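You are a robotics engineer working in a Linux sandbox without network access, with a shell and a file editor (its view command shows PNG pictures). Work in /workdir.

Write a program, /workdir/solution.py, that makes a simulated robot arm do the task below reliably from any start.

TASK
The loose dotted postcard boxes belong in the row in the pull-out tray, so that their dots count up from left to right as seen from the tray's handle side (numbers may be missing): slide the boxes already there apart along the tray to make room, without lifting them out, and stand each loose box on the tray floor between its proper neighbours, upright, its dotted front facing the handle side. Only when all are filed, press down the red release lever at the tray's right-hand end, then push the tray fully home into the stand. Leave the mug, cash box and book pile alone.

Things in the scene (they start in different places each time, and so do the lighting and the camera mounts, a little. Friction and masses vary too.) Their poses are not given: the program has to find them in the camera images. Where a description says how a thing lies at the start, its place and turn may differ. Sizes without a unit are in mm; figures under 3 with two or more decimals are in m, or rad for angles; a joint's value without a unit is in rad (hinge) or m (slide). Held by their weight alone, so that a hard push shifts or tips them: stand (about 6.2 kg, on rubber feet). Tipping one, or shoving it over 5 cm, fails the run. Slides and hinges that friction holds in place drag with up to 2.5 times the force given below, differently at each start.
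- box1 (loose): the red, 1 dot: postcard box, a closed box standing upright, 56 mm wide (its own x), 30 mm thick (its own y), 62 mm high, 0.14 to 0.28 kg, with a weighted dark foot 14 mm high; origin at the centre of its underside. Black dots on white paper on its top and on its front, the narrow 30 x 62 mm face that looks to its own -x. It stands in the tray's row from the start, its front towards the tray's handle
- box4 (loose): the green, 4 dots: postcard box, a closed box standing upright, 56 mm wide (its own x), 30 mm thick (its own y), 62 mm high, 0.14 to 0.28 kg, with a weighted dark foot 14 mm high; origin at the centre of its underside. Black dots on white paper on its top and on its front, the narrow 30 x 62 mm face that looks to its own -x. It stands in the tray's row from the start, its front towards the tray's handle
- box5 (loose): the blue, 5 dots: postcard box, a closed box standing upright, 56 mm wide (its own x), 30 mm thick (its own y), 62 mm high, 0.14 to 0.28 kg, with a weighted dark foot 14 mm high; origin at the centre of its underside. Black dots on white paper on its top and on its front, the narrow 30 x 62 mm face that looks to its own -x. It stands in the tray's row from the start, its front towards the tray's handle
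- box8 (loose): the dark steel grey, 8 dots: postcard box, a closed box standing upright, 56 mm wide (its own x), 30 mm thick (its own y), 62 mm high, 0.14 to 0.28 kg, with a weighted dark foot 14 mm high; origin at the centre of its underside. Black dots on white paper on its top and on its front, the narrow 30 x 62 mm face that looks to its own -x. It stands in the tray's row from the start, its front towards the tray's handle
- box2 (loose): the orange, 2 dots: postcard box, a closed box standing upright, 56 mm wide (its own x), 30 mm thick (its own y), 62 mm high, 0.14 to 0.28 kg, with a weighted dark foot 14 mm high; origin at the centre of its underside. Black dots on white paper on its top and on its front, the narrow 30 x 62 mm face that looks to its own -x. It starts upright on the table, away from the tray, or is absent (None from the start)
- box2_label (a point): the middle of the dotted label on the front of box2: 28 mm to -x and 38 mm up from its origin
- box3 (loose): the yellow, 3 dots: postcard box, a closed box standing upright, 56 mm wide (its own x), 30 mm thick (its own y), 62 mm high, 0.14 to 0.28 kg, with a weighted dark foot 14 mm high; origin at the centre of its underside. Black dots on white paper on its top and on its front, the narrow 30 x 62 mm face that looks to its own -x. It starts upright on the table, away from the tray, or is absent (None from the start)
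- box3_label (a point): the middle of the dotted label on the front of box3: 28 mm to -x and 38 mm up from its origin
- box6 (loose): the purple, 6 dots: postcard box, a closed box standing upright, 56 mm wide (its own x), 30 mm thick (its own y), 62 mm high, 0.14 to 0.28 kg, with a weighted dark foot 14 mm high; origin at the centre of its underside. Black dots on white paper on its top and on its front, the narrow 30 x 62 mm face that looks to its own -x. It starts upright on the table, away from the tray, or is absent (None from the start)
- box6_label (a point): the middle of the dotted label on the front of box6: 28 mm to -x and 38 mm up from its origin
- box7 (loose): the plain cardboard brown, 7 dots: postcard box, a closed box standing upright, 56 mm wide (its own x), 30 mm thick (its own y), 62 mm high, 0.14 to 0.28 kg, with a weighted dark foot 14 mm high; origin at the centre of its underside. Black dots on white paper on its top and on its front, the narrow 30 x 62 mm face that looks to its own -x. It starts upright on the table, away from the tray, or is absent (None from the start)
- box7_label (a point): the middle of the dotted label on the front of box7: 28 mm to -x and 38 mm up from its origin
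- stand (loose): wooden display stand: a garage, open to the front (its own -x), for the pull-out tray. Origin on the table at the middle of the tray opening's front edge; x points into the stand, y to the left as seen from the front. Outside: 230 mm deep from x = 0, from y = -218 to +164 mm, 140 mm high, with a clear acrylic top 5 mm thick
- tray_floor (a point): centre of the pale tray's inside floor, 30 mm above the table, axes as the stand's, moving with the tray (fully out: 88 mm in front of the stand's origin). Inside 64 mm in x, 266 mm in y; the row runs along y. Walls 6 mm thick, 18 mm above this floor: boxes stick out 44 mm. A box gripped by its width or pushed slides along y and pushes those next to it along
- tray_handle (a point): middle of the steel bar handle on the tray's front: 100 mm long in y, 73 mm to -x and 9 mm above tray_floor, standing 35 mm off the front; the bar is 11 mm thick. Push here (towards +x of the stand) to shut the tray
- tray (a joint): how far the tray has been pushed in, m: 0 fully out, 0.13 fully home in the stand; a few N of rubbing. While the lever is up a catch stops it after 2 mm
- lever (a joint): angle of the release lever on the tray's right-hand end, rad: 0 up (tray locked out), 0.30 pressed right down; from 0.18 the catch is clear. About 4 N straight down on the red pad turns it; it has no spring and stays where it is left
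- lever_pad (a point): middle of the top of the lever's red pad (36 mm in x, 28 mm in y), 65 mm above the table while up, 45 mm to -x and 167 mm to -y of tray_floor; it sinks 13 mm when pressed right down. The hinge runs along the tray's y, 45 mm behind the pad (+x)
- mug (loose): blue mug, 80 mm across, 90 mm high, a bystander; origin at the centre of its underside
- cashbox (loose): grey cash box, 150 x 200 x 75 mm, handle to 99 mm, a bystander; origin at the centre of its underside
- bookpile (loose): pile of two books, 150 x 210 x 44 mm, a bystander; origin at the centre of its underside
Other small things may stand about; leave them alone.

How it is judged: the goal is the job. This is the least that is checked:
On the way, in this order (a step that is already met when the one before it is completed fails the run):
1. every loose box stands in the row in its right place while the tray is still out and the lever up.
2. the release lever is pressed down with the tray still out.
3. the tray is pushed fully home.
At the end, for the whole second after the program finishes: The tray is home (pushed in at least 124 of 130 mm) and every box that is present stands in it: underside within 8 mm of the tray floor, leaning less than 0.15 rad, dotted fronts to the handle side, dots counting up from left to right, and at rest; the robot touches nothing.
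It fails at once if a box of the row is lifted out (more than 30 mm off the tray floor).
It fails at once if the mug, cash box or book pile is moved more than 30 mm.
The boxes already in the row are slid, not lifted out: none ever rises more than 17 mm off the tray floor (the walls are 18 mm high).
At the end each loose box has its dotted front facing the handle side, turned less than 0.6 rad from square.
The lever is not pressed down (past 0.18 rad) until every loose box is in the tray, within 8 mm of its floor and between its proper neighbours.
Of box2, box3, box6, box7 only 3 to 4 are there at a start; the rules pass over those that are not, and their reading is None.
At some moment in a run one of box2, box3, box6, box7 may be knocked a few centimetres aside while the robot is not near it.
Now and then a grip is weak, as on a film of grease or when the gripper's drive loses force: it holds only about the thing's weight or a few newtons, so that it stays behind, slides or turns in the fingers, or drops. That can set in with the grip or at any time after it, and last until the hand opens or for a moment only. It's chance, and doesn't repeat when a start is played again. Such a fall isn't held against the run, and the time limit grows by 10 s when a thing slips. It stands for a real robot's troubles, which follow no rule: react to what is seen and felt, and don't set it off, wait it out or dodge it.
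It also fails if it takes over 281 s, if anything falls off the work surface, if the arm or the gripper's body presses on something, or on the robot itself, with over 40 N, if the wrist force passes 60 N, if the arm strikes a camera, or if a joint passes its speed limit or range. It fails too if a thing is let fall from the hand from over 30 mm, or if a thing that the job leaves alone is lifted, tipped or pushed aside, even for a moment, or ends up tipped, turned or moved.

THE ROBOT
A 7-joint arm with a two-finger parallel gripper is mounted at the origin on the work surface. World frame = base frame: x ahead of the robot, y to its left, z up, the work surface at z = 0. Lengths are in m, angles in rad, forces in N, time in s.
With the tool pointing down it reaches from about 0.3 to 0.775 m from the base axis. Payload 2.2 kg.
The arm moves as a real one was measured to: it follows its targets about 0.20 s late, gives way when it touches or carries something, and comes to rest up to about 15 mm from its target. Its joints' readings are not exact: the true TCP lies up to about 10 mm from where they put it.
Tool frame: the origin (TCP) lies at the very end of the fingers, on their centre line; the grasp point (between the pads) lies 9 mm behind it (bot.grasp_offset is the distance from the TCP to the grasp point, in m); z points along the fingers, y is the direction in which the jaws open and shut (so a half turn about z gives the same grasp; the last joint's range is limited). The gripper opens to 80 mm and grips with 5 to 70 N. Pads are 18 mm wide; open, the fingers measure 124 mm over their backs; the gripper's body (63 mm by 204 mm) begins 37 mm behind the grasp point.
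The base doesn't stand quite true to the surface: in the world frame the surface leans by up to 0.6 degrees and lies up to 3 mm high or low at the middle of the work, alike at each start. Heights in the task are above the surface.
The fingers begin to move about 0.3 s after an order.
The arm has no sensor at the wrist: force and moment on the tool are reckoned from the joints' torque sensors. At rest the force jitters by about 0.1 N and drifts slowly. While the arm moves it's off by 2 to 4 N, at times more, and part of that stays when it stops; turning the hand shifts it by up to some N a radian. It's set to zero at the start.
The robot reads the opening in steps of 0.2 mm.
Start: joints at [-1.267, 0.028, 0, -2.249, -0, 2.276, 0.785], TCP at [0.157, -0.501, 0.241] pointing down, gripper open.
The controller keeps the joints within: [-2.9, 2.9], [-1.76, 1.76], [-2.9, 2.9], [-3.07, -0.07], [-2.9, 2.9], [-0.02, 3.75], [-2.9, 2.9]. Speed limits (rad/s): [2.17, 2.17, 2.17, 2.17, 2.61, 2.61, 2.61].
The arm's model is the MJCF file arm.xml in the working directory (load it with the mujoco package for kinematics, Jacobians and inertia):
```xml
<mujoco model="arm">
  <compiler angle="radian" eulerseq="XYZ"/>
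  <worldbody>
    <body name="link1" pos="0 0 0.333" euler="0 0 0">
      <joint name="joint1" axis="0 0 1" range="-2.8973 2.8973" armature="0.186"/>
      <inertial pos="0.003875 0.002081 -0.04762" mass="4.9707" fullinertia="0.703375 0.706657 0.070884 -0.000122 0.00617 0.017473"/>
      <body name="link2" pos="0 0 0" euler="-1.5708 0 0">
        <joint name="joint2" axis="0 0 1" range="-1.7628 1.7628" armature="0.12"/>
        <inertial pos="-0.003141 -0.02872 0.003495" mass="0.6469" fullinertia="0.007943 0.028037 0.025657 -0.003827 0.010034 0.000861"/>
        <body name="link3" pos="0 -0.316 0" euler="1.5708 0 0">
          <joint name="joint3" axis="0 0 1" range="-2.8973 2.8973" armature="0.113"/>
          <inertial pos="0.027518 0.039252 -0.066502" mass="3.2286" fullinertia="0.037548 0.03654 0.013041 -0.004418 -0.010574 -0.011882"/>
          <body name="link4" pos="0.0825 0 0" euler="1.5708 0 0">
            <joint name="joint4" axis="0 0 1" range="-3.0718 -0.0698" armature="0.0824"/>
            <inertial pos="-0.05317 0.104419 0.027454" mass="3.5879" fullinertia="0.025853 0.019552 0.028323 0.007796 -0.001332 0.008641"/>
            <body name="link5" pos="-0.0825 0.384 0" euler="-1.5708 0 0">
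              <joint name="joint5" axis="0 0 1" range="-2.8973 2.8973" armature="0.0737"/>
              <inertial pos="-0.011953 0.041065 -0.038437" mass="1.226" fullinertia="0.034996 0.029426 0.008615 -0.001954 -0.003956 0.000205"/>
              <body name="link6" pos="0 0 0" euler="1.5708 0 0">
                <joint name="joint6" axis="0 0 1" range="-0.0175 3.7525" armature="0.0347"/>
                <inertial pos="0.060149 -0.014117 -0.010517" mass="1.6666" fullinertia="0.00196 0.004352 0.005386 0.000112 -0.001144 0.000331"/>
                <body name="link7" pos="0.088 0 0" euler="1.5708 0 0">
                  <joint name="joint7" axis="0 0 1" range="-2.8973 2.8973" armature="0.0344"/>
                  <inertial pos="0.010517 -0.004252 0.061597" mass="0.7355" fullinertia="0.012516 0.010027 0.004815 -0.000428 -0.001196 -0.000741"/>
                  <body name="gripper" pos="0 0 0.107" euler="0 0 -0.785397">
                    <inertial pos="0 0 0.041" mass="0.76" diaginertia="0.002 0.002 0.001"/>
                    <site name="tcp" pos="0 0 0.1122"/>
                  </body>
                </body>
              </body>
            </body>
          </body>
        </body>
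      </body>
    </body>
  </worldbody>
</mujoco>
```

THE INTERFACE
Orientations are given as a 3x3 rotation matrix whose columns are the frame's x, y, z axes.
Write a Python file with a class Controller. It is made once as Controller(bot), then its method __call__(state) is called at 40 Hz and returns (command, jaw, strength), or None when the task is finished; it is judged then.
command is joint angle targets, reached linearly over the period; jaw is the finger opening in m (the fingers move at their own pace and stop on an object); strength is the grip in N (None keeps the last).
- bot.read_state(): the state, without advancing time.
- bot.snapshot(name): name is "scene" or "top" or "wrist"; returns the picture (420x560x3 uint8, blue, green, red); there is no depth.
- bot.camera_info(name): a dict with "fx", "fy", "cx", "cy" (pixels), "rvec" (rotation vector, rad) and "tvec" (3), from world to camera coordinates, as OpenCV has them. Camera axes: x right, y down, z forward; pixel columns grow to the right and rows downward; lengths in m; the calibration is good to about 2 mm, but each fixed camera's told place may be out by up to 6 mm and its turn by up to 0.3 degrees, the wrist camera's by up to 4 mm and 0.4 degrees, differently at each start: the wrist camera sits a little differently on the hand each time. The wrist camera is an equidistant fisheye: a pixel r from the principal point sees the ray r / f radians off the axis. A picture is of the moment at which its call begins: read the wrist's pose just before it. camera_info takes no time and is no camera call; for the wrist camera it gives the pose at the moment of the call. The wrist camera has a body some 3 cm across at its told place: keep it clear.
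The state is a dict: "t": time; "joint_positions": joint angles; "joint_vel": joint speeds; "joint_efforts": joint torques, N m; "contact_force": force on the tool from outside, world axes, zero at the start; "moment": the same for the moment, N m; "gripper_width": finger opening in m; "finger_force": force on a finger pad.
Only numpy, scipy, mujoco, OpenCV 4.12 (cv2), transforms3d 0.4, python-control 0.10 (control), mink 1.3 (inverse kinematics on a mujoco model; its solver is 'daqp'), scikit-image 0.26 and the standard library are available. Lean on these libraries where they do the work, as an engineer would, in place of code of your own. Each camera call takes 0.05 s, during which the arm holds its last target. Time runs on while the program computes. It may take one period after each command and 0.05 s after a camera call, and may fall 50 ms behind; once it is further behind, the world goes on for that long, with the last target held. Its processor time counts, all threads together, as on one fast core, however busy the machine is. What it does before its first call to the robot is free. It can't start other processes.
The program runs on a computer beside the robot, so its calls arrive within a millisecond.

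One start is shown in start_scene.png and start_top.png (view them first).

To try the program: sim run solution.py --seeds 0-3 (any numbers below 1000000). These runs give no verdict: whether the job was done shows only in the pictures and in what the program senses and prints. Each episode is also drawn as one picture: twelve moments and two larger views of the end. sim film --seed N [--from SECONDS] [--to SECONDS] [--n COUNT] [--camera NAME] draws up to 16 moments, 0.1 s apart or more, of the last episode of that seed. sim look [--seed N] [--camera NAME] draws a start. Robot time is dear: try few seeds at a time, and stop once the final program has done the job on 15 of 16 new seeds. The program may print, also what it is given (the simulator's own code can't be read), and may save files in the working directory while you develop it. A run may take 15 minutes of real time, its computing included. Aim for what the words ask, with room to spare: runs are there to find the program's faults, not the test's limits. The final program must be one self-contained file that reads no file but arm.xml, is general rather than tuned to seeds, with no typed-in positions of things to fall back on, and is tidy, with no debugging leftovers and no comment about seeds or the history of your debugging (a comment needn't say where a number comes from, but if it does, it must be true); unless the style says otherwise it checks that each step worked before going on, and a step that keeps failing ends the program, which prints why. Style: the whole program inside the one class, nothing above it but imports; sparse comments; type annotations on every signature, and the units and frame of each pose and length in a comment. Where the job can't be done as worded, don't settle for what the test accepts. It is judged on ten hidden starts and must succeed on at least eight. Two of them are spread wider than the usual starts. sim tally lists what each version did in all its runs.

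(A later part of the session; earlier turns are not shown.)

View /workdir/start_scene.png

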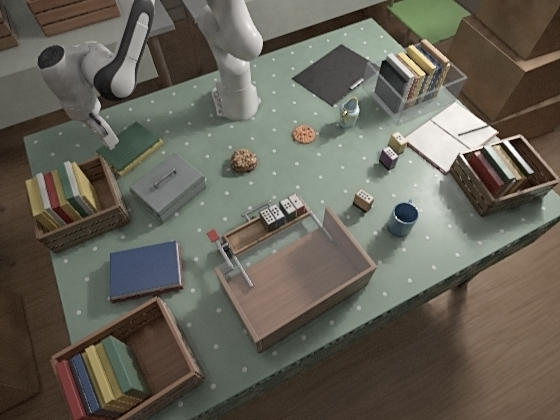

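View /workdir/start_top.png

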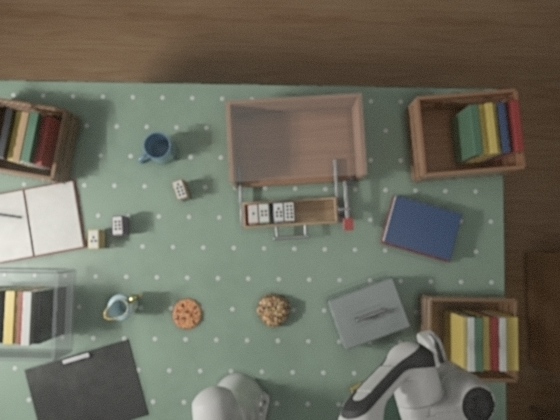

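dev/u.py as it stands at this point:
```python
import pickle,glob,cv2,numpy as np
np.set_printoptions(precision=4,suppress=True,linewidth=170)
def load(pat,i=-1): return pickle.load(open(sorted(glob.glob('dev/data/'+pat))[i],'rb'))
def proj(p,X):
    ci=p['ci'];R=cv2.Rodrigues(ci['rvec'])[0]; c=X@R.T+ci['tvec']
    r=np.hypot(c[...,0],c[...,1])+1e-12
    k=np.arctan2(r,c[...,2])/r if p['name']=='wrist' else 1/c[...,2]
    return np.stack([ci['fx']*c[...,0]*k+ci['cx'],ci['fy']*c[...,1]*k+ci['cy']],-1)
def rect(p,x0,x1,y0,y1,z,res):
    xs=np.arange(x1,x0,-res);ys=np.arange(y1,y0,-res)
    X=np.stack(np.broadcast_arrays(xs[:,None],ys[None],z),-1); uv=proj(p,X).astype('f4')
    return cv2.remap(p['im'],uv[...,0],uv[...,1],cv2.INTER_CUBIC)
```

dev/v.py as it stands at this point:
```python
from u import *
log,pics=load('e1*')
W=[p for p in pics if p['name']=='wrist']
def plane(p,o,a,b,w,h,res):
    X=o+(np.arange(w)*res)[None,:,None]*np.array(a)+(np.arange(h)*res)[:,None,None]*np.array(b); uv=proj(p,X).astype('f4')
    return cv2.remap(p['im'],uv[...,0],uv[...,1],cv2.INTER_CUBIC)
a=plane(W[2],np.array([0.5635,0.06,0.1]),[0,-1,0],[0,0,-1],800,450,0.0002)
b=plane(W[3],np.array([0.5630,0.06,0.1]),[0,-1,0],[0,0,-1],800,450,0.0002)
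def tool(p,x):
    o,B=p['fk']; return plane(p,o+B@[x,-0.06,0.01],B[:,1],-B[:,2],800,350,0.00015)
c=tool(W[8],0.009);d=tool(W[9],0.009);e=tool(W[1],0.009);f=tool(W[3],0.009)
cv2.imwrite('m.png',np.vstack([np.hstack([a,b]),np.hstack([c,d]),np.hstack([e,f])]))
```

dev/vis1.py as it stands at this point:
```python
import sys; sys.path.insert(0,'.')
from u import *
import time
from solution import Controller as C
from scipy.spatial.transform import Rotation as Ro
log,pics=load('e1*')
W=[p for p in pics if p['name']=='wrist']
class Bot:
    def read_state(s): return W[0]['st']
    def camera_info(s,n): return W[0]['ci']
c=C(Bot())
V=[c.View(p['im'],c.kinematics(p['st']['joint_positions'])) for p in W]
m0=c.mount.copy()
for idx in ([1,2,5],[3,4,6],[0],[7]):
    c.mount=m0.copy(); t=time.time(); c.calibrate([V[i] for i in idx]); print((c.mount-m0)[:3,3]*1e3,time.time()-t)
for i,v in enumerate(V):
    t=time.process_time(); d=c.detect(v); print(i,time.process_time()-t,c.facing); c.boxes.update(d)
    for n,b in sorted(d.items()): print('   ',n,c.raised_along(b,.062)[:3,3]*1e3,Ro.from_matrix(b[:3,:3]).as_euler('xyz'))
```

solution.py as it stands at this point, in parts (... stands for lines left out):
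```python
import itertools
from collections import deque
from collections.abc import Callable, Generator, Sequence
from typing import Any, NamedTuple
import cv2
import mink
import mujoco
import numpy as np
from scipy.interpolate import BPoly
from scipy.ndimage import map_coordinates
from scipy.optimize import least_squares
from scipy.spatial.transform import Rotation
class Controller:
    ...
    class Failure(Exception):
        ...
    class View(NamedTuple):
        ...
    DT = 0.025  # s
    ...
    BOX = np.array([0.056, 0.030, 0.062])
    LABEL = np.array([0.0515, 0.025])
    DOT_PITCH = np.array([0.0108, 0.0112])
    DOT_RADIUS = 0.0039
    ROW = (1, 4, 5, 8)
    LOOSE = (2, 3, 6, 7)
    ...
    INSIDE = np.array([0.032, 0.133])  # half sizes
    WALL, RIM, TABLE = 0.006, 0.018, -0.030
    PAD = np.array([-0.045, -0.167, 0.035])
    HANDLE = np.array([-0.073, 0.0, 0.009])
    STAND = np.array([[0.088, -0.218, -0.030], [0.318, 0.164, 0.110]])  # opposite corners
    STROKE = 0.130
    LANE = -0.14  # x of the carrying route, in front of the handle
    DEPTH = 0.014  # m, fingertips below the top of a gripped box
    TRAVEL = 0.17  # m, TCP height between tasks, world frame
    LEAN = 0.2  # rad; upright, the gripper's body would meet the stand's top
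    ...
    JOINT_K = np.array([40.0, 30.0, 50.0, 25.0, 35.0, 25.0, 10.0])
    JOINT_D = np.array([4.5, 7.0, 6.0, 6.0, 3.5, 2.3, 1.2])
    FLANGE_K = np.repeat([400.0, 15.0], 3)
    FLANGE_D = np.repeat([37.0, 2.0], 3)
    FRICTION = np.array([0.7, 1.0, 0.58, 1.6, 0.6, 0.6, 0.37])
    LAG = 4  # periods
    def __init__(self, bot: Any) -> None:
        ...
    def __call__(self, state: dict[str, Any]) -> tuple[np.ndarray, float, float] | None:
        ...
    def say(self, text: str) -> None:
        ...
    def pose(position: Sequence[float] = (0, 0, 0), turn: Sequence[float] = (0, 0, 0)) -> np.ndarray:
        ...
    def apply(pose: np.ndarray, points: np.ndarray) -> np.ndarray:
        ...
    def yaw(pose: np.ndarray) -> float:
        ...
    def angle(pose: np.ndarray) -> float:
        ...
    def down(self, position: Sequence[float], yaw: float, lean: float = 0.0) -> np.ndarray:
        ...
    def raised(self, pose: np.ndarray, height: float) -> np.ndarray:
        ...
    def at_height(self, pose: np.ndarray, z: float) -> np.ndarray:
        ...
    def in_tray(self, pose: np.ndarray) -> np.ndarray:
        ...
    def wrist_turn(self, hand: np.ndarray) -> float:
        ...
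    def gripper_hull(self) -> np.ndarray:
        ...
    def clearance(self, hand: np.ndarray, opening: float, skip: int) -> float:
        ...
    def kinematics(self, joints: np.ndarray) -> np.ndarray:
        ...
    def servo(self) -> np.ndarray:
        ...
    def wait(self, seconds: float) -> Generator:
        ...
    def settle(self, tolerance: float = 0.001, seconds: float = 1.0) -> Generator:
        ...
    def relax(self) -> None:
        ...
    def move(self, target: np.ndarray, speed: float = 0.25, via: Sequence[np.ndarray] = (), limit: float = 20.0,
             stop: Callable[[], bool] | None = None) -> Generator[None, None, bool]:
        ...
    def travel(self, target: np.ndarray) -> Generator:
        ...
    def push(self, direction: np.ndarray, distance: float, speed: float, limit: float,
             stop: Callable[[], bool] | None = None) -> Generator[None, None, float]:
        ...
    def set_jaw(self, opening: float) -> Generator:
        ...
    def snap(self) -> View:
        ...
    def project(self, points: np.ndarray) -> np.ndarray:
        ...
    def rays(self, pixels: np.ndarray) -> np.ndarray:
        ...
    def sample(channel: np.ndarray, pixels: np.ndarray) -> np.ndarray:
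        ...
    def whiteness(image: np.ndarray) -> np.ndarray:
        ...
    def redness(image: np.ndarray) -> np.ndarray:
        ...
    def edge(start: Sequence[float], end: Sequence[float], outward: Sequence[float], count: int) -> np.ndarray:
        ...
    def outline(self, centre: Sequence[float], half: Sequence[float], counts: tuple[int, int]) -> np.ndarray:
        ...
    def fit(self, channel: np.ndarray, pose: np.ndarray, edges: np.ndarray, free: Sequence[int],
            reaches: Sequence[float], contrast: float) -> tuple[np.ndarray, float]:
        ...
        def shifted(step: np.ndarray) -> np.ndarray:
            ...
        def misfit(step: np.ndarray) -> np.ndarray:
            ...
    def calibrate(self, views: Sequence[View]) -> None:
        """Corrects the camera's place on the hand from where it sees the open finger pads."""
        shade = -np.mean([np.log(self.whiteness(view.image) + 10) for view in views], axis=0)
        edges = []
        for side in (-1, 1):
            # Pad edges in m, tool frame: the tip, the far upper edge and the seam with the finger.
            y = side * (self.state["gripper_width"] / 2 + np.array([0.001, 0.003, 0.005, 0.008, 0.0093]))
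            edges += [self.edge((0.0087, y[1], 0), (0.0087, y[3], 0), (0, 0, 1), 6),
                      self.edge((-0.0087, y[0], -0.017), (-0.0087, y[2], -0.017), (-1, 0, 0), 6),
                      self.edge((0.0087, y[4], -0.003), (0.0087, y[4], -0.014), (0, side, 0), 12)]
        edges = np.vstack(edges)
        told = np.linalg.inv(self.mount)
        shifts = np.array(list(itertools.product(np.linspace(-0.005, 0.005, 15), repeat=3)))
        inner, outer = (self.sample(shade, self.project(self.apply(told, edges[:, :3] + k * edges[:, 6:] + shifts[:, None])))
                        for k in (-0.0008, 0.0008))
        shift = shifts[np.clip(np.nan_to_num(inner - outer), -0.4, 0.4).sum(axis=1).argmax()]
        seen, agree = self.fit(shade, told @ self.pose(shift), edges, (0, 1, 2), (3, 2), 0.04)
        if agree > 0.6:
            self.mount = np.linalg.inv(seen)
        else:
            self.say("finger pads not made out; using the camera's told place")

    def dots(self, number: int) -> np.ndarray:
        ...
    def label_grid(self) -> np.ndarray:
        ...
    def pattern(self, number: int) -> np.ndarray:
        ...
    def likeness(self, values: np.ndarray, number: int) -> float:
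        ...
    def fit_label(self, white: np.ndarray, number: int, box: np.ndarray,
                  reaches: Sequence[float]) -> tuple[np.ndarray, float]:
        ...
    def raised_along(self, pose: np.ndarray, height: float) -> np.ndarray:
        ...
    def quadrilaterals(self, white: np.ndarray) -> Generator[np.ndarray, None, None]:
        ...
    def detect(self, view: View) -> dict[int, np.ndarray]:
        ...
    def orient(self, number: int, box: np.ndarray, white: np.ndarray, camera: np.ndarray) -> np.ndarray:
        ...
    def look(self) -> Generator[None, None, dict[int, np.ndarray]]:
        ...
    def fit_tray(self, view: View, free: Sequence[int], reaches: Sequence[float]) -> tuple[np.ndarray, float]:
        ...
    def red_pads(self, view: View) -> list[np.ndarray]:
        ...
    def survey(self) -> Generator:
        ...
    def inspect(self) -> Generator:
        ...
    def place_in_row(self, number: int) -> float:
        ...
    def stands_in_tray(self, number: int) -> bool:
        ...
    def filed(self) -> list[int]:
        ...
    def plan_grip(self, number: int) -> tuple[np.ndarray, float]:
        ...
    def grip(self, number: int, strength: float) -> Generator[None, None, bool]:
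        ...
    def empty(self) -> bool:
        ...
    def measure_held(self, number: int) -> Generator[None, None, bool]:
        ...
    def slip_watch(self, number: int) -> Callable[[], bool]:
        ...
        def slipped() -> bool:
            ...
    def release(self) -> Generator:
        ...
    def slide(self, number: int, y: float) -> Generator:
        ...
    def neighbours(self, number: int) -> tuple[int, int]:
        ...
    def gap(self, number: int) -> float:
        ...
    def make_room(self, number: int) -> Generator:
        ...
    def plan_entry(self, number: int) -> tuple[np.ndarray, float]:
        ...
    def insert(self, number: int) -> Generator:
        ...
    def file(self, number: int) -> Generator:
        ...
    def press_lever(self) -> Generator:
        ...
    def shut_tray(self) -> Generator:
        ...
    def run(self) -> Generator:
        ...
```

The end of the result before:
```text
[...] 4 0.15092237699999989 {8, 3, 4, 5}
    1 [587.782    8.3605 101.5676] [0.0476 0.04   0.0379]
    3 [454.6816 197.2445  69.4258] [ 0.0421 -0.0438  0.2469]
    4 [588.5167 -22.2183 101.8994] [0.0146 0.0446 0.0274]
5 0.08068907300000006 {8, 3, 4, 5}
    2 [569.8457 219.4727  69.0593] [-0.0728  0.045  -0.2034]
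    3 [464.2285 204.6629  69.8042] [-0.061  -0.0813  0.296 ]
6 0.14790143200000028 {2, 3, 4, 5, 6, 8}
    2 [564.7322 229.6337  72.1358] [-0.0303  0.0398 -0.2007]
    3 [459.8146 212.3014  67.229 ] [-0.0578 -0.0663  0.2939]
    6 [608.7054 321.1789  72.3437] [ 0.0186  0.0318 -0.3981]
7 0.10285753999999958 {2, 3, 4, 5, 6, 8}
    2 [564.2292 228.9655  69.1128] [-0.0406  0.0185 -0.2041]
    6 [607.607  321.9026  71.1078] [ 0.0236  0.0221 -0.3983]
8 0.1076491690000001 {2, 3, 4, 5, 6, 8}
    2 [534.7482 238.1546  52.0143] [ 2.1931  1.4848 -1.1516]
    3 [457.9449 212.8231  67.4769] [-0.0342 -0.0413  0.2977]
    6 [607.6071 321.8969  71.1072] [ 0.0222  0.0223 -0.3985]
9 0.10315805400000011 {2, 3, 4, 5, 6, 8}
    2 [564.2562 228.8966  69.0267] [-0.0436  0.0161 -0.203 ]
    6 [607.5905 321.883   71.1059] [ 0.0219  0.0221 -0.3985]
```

```bash
cd /workdir; cat dev/base.py > e2.py; cat >> e2.py <<'E'
    tag='e2'
    def main(s):
        s.snap('wrist'); yield
E
sim run e2.py --seeds 0-11 | grep -c ran; cat > dev/v.py <<'E'
from u import *
def plane(p,o,a,b,w,h,res):
    X=o+(np.arange(w)*res)[None,:,None]*np.array(a)+(np.arange(h)*res)[:,None,None]*np.array(b); uv=proj(p,X).astype('f4')
    return cv2.remap(p['im'],uv[...,0],uv[...,1],cv2.INTER_CUBIC)
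def tool(p,x):
    o,B=p['fk']; return plane(p,o+B@[x,-0.06,0.01],B[:,1],-B[:,2],800,330,0.00015)
out=[]
for f in sorted(glob.glob('dev/data/e2*')):
    p=pickle.load(open(f,'rb'))[1][0]
    R=cv2.Rodrigues(p['ci']['rvec'])[0]; c=-R.T@p['ci']['tvec']; a,B=p['fk']
    print(B.T@(c-a), (B.T@R.T).ravel(), p['st']['gripper_width'],p['ci']['fx'],p['ci']['cx'],p['ci']['cy'])
    im=tool(p,0.009); im=(255*(im/255.)**0.6).astype('u1')
    for y in (-.0494,.0494): cv2.line(im,(int((y+.06)/.00015),0),(int((y+.06)/.00015),330),(0,0,255))
    for z in (0,-.017): cv2.line(im,(0,int((.01-z)/.00015)),(800,int((.01-z)/.00015)),(0,0,255))
    out.append(im)
cv2.imwrite('m.png',np.vstack([np.hstack(out[i:i+2]) for i in range(0,12,2)]))
E
python dev/v.py
```

View /workdir/m.png

```text
12
[ 0.0725 -0.0186 -0.0909] [-0.0009 -0.943  -0.3328  1.     -0.0008 -0.0003  0.     -0.3328  0.943 ] 0.080411 352.24816997302713 281.24459419838104 211.426589936301
[ 0.0725 -0.0186 -0.0909] [-0.0009 -0.943  -0.3329  1.     -0.0009 -0.0003  0.     -0.3329  0.943 ] 0.080411 352.24816997302713 281.24459419838104 211.426589936301
[ 0.0724 -0.0186 -0.0909] [-0.0008 -0.943  -0.3329  1.     -0.0008 -0.0003 -0.     -0.3329  0.943 ] 0.080411 352.24816997302713 281.24459419838104 211.426589936301
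[ 0.0724 -0.0186 -0.0909] [-0.001  -0.943  -0.3329  1.     -0.0009 -0.0004  0.     -0.3329  0.943 ] 0.080411 352.24816997302713 281.24459419838104 211.426589936301
[ 0.0724 -0.0186 -0.0909] [-0.001  -0.943  -0.3329  1.     -0.0009 -0.0003  0.     -0.3329  0.943 ] 0.080411 352.24816997302713 281.24459419838104 211.426589936301
[ 0.0725 -0.0186 -0.0909] [-0.0009 -0.943  -0.3329  1.     -0.0008 -0.0003  0.     -0.3329  0.943 ] 0.080411 352.24816997302713 281.24459419838104 211.426589936301
[ 0.0725 -0.0186 -0.0909] [-0.001  -0.943  -0.3328  1.     -0.0009 -0.0003 -0.     -0.3328  0.943 ] 0.080411 352.24816997302713 281.24459419838104 211.426589936301
[ 0.0725 -0.0186 -0.091 ] [-0.0009 -0.943  -0.3328  1.     -0.0008 -0.0003  0.     -0.3328  0.943 ] 0.080411 352.24816997302713 281.24459419838104 211.426589936301
[ 0.0724 -0.0187 -0.0909] [-0.0008 -0.9429 -0.3329  1.     -0.0008 -0.0003 -0.     -0.3329  0.9429] 0.080411 352.24816997302713 281.24459419838104 211.426589936301
[ 0.0724 -0.0186 -0.0909] [-0.0009 -0.943  -0.3328  1.     -0.0009 -0.0003 -0.     -0.3328  0.943 ] 0.080411 352.24816997302713 281.24459419838104 211.426589936301
[ 0.0725 -0.0186 -0.0909] [-0.0009 -0.943  -0.3328  1.     -0.0008 -0.0003 -0.     -0.3328  0.943 ] 0.080411 352.24816997302713 281.24459419838104 211.426589936301
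[ 0.0724 -0.0186 -0.0909] [-0.001  -0.9429 -0.333   1.     -0.0009 -0.0004  0.     -0.333   0.9429] 0.080411 352.24816997302713 281.24459419838104 211.426589936301
```

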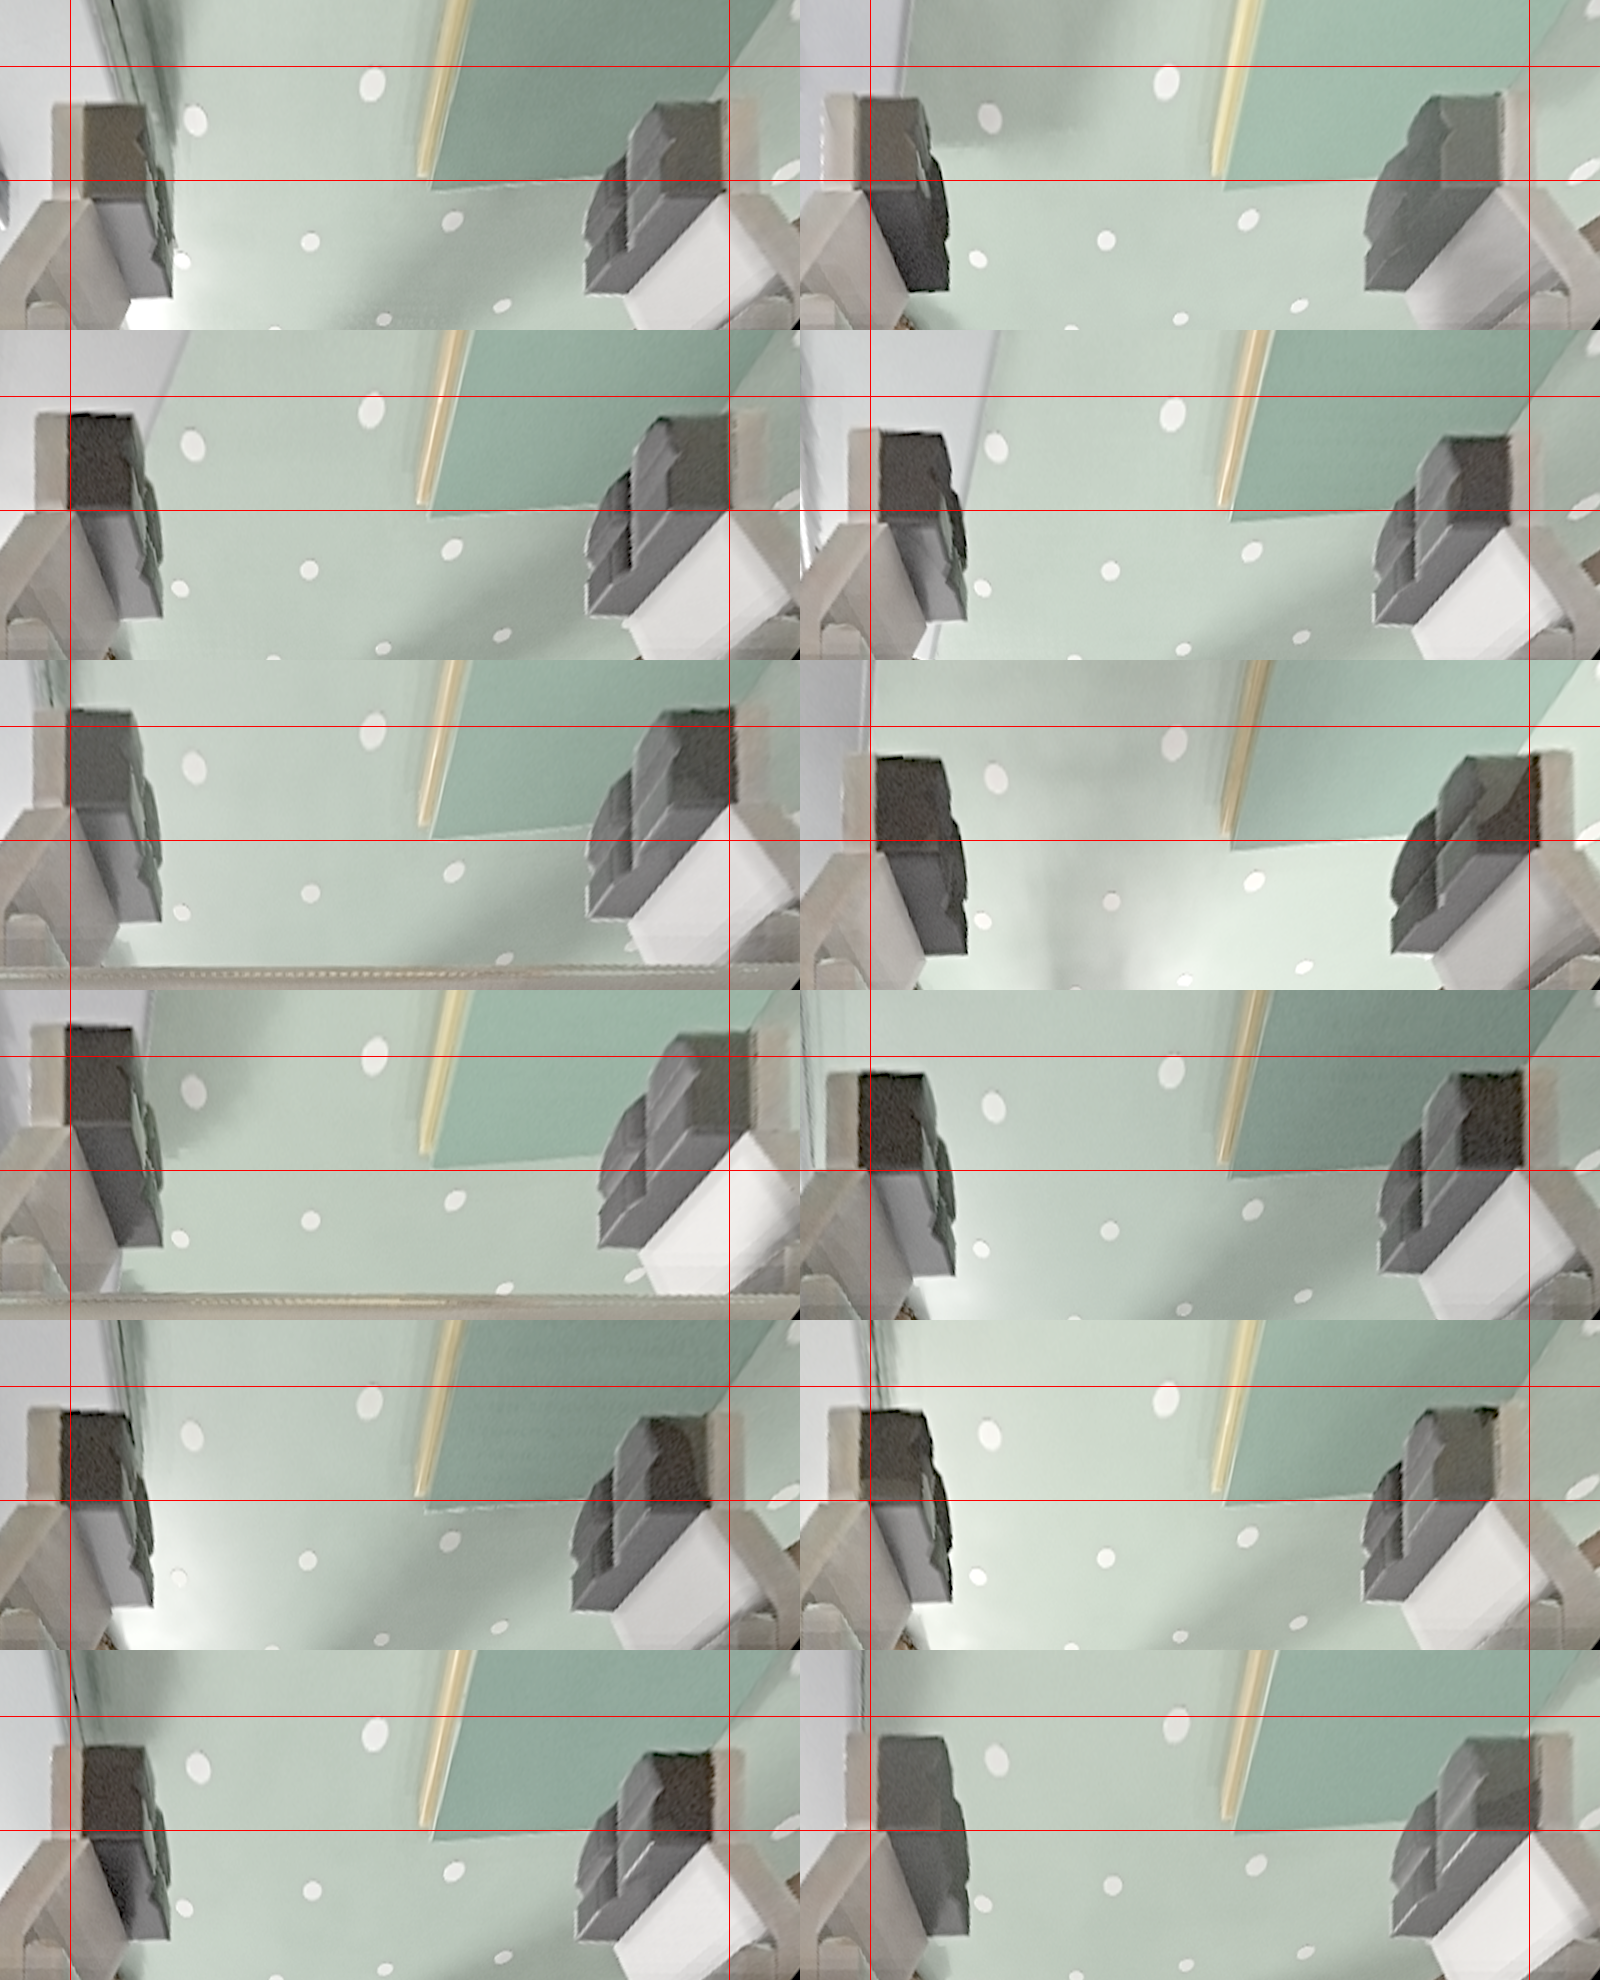

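```bash
cd /workdir; python - <<'E'
s=open('solution.py').read()
s=s.replace("0.008, 0.0093]","0.008, 0.0092]")
s=s.replace("self.edge((0.0087, y[1], 0), (0.0087, y[3], 0), (0, 0, 1), 6)","self.edge((0.009, y[1], -0.0029), (0.009, y[3], -0.0029), (0, 0, 1), 6)")
s=s.replace("self.edge((-0.0087, y[0], -0.017), (-0.0087, y[2], -0.017)","self.edge((-0.008, y[0], -0.0173), (-0.008, y[2], -0.0173)")
s=s.replace("self.edge((0.0087, y[4], -0.003), (0.0087, y[4], -0.014)","self.edge((0.009, y[4], -0.005), (0.009, y[4], -0.015)")
open('solution.py','w').write(s)
E
cat > dev/wrap.py <<'E'


import pickle as _pk, time as _tm, traceback as _tb
_Base = Controller
class Controller(_Base):
    def __init__(s, bot):
        s.log=[]; s.pics=[]; s.said=[]
        super().__init__(bot); s.info=bot.camera_info('wrist'); s.st0=s.state; s.m0=s.mount.copy()
    def say(s,t):
        super().say(t); s.said.append((s.state['t'],t))
    def snap(s):
        t=s.state['t']; v=super().snap(); s.pics.append(dict(t=t,im=v.image,hand=v.hand,tray=s.tray.copy(),held=s.held.copy(),w=s.state['gripper_width'])); return v
    def detect(s,v):
        d=super().detect(v)
        for p in s.pics:
            if p['im'] is v.image: p['det']=d
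        return d
    def __call__(s,st):
        try: r=super().__call__(st)
        except Exception: print(_tb.format_exc()); r=None
        s.log.append(dict(st,goal=s.goal.copy(),hand=s.hand.copy(),ref=s.planned[0].copy(),trim=s.trim.copy(),cmd=None if r is None else r[0],jaw=s.jaw))
        if r is None:
            name=f'dev/data/r_{_tm.time():.2f}.pkl'
            _pk.dump(dict(log=s.log,pics=s.pics,said=s.said,info=s.info,st0=s.st0,mount=s.mount,tray=s.tray),open(name,'wb')); print(name,'mount',np.round(1e3*(s.mount-s.m0)[:3,3],1))
        return r
E
cat > go.sh <<'E'
#!/bin/bash
cd /workdir; cat solution.py dev/wrap.py $2 > logged.py; sim run logged.py --seeds $1
E
chmod +x go.sh; python dev/vis1.py | head -4;  time ./go.sh 3
```

```text
[ 0.3316 -0.2407 -0.3888] 0.04883933067321777
[-0.013   0.29   -0.0997] 0.04015469551086426
[-0.3042  0.3916  0.1705] 0.03739523887634277
[-0.2701  0.1739  0.2474] 0.03883242607116699
seed 3: ran (7.66 s, 0.53 s of it while the program computed)
  peaks (forces smoothed over 0.04 s; joint_speed as a share of its limit): {'wrist_N': 1.62, 'joint_speed': 0.37}
  printed:
       5.8 s  giving up: the lever was not found
    dev/data/r_1799220281.64.pkl mount [-0.6  0.2  0.7]
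seed 3 drawn, picture: /workdir/pics/film_14_3.png
1 run

real	0m11.051s
user	0m0.033s
sys	0m0.007s
```

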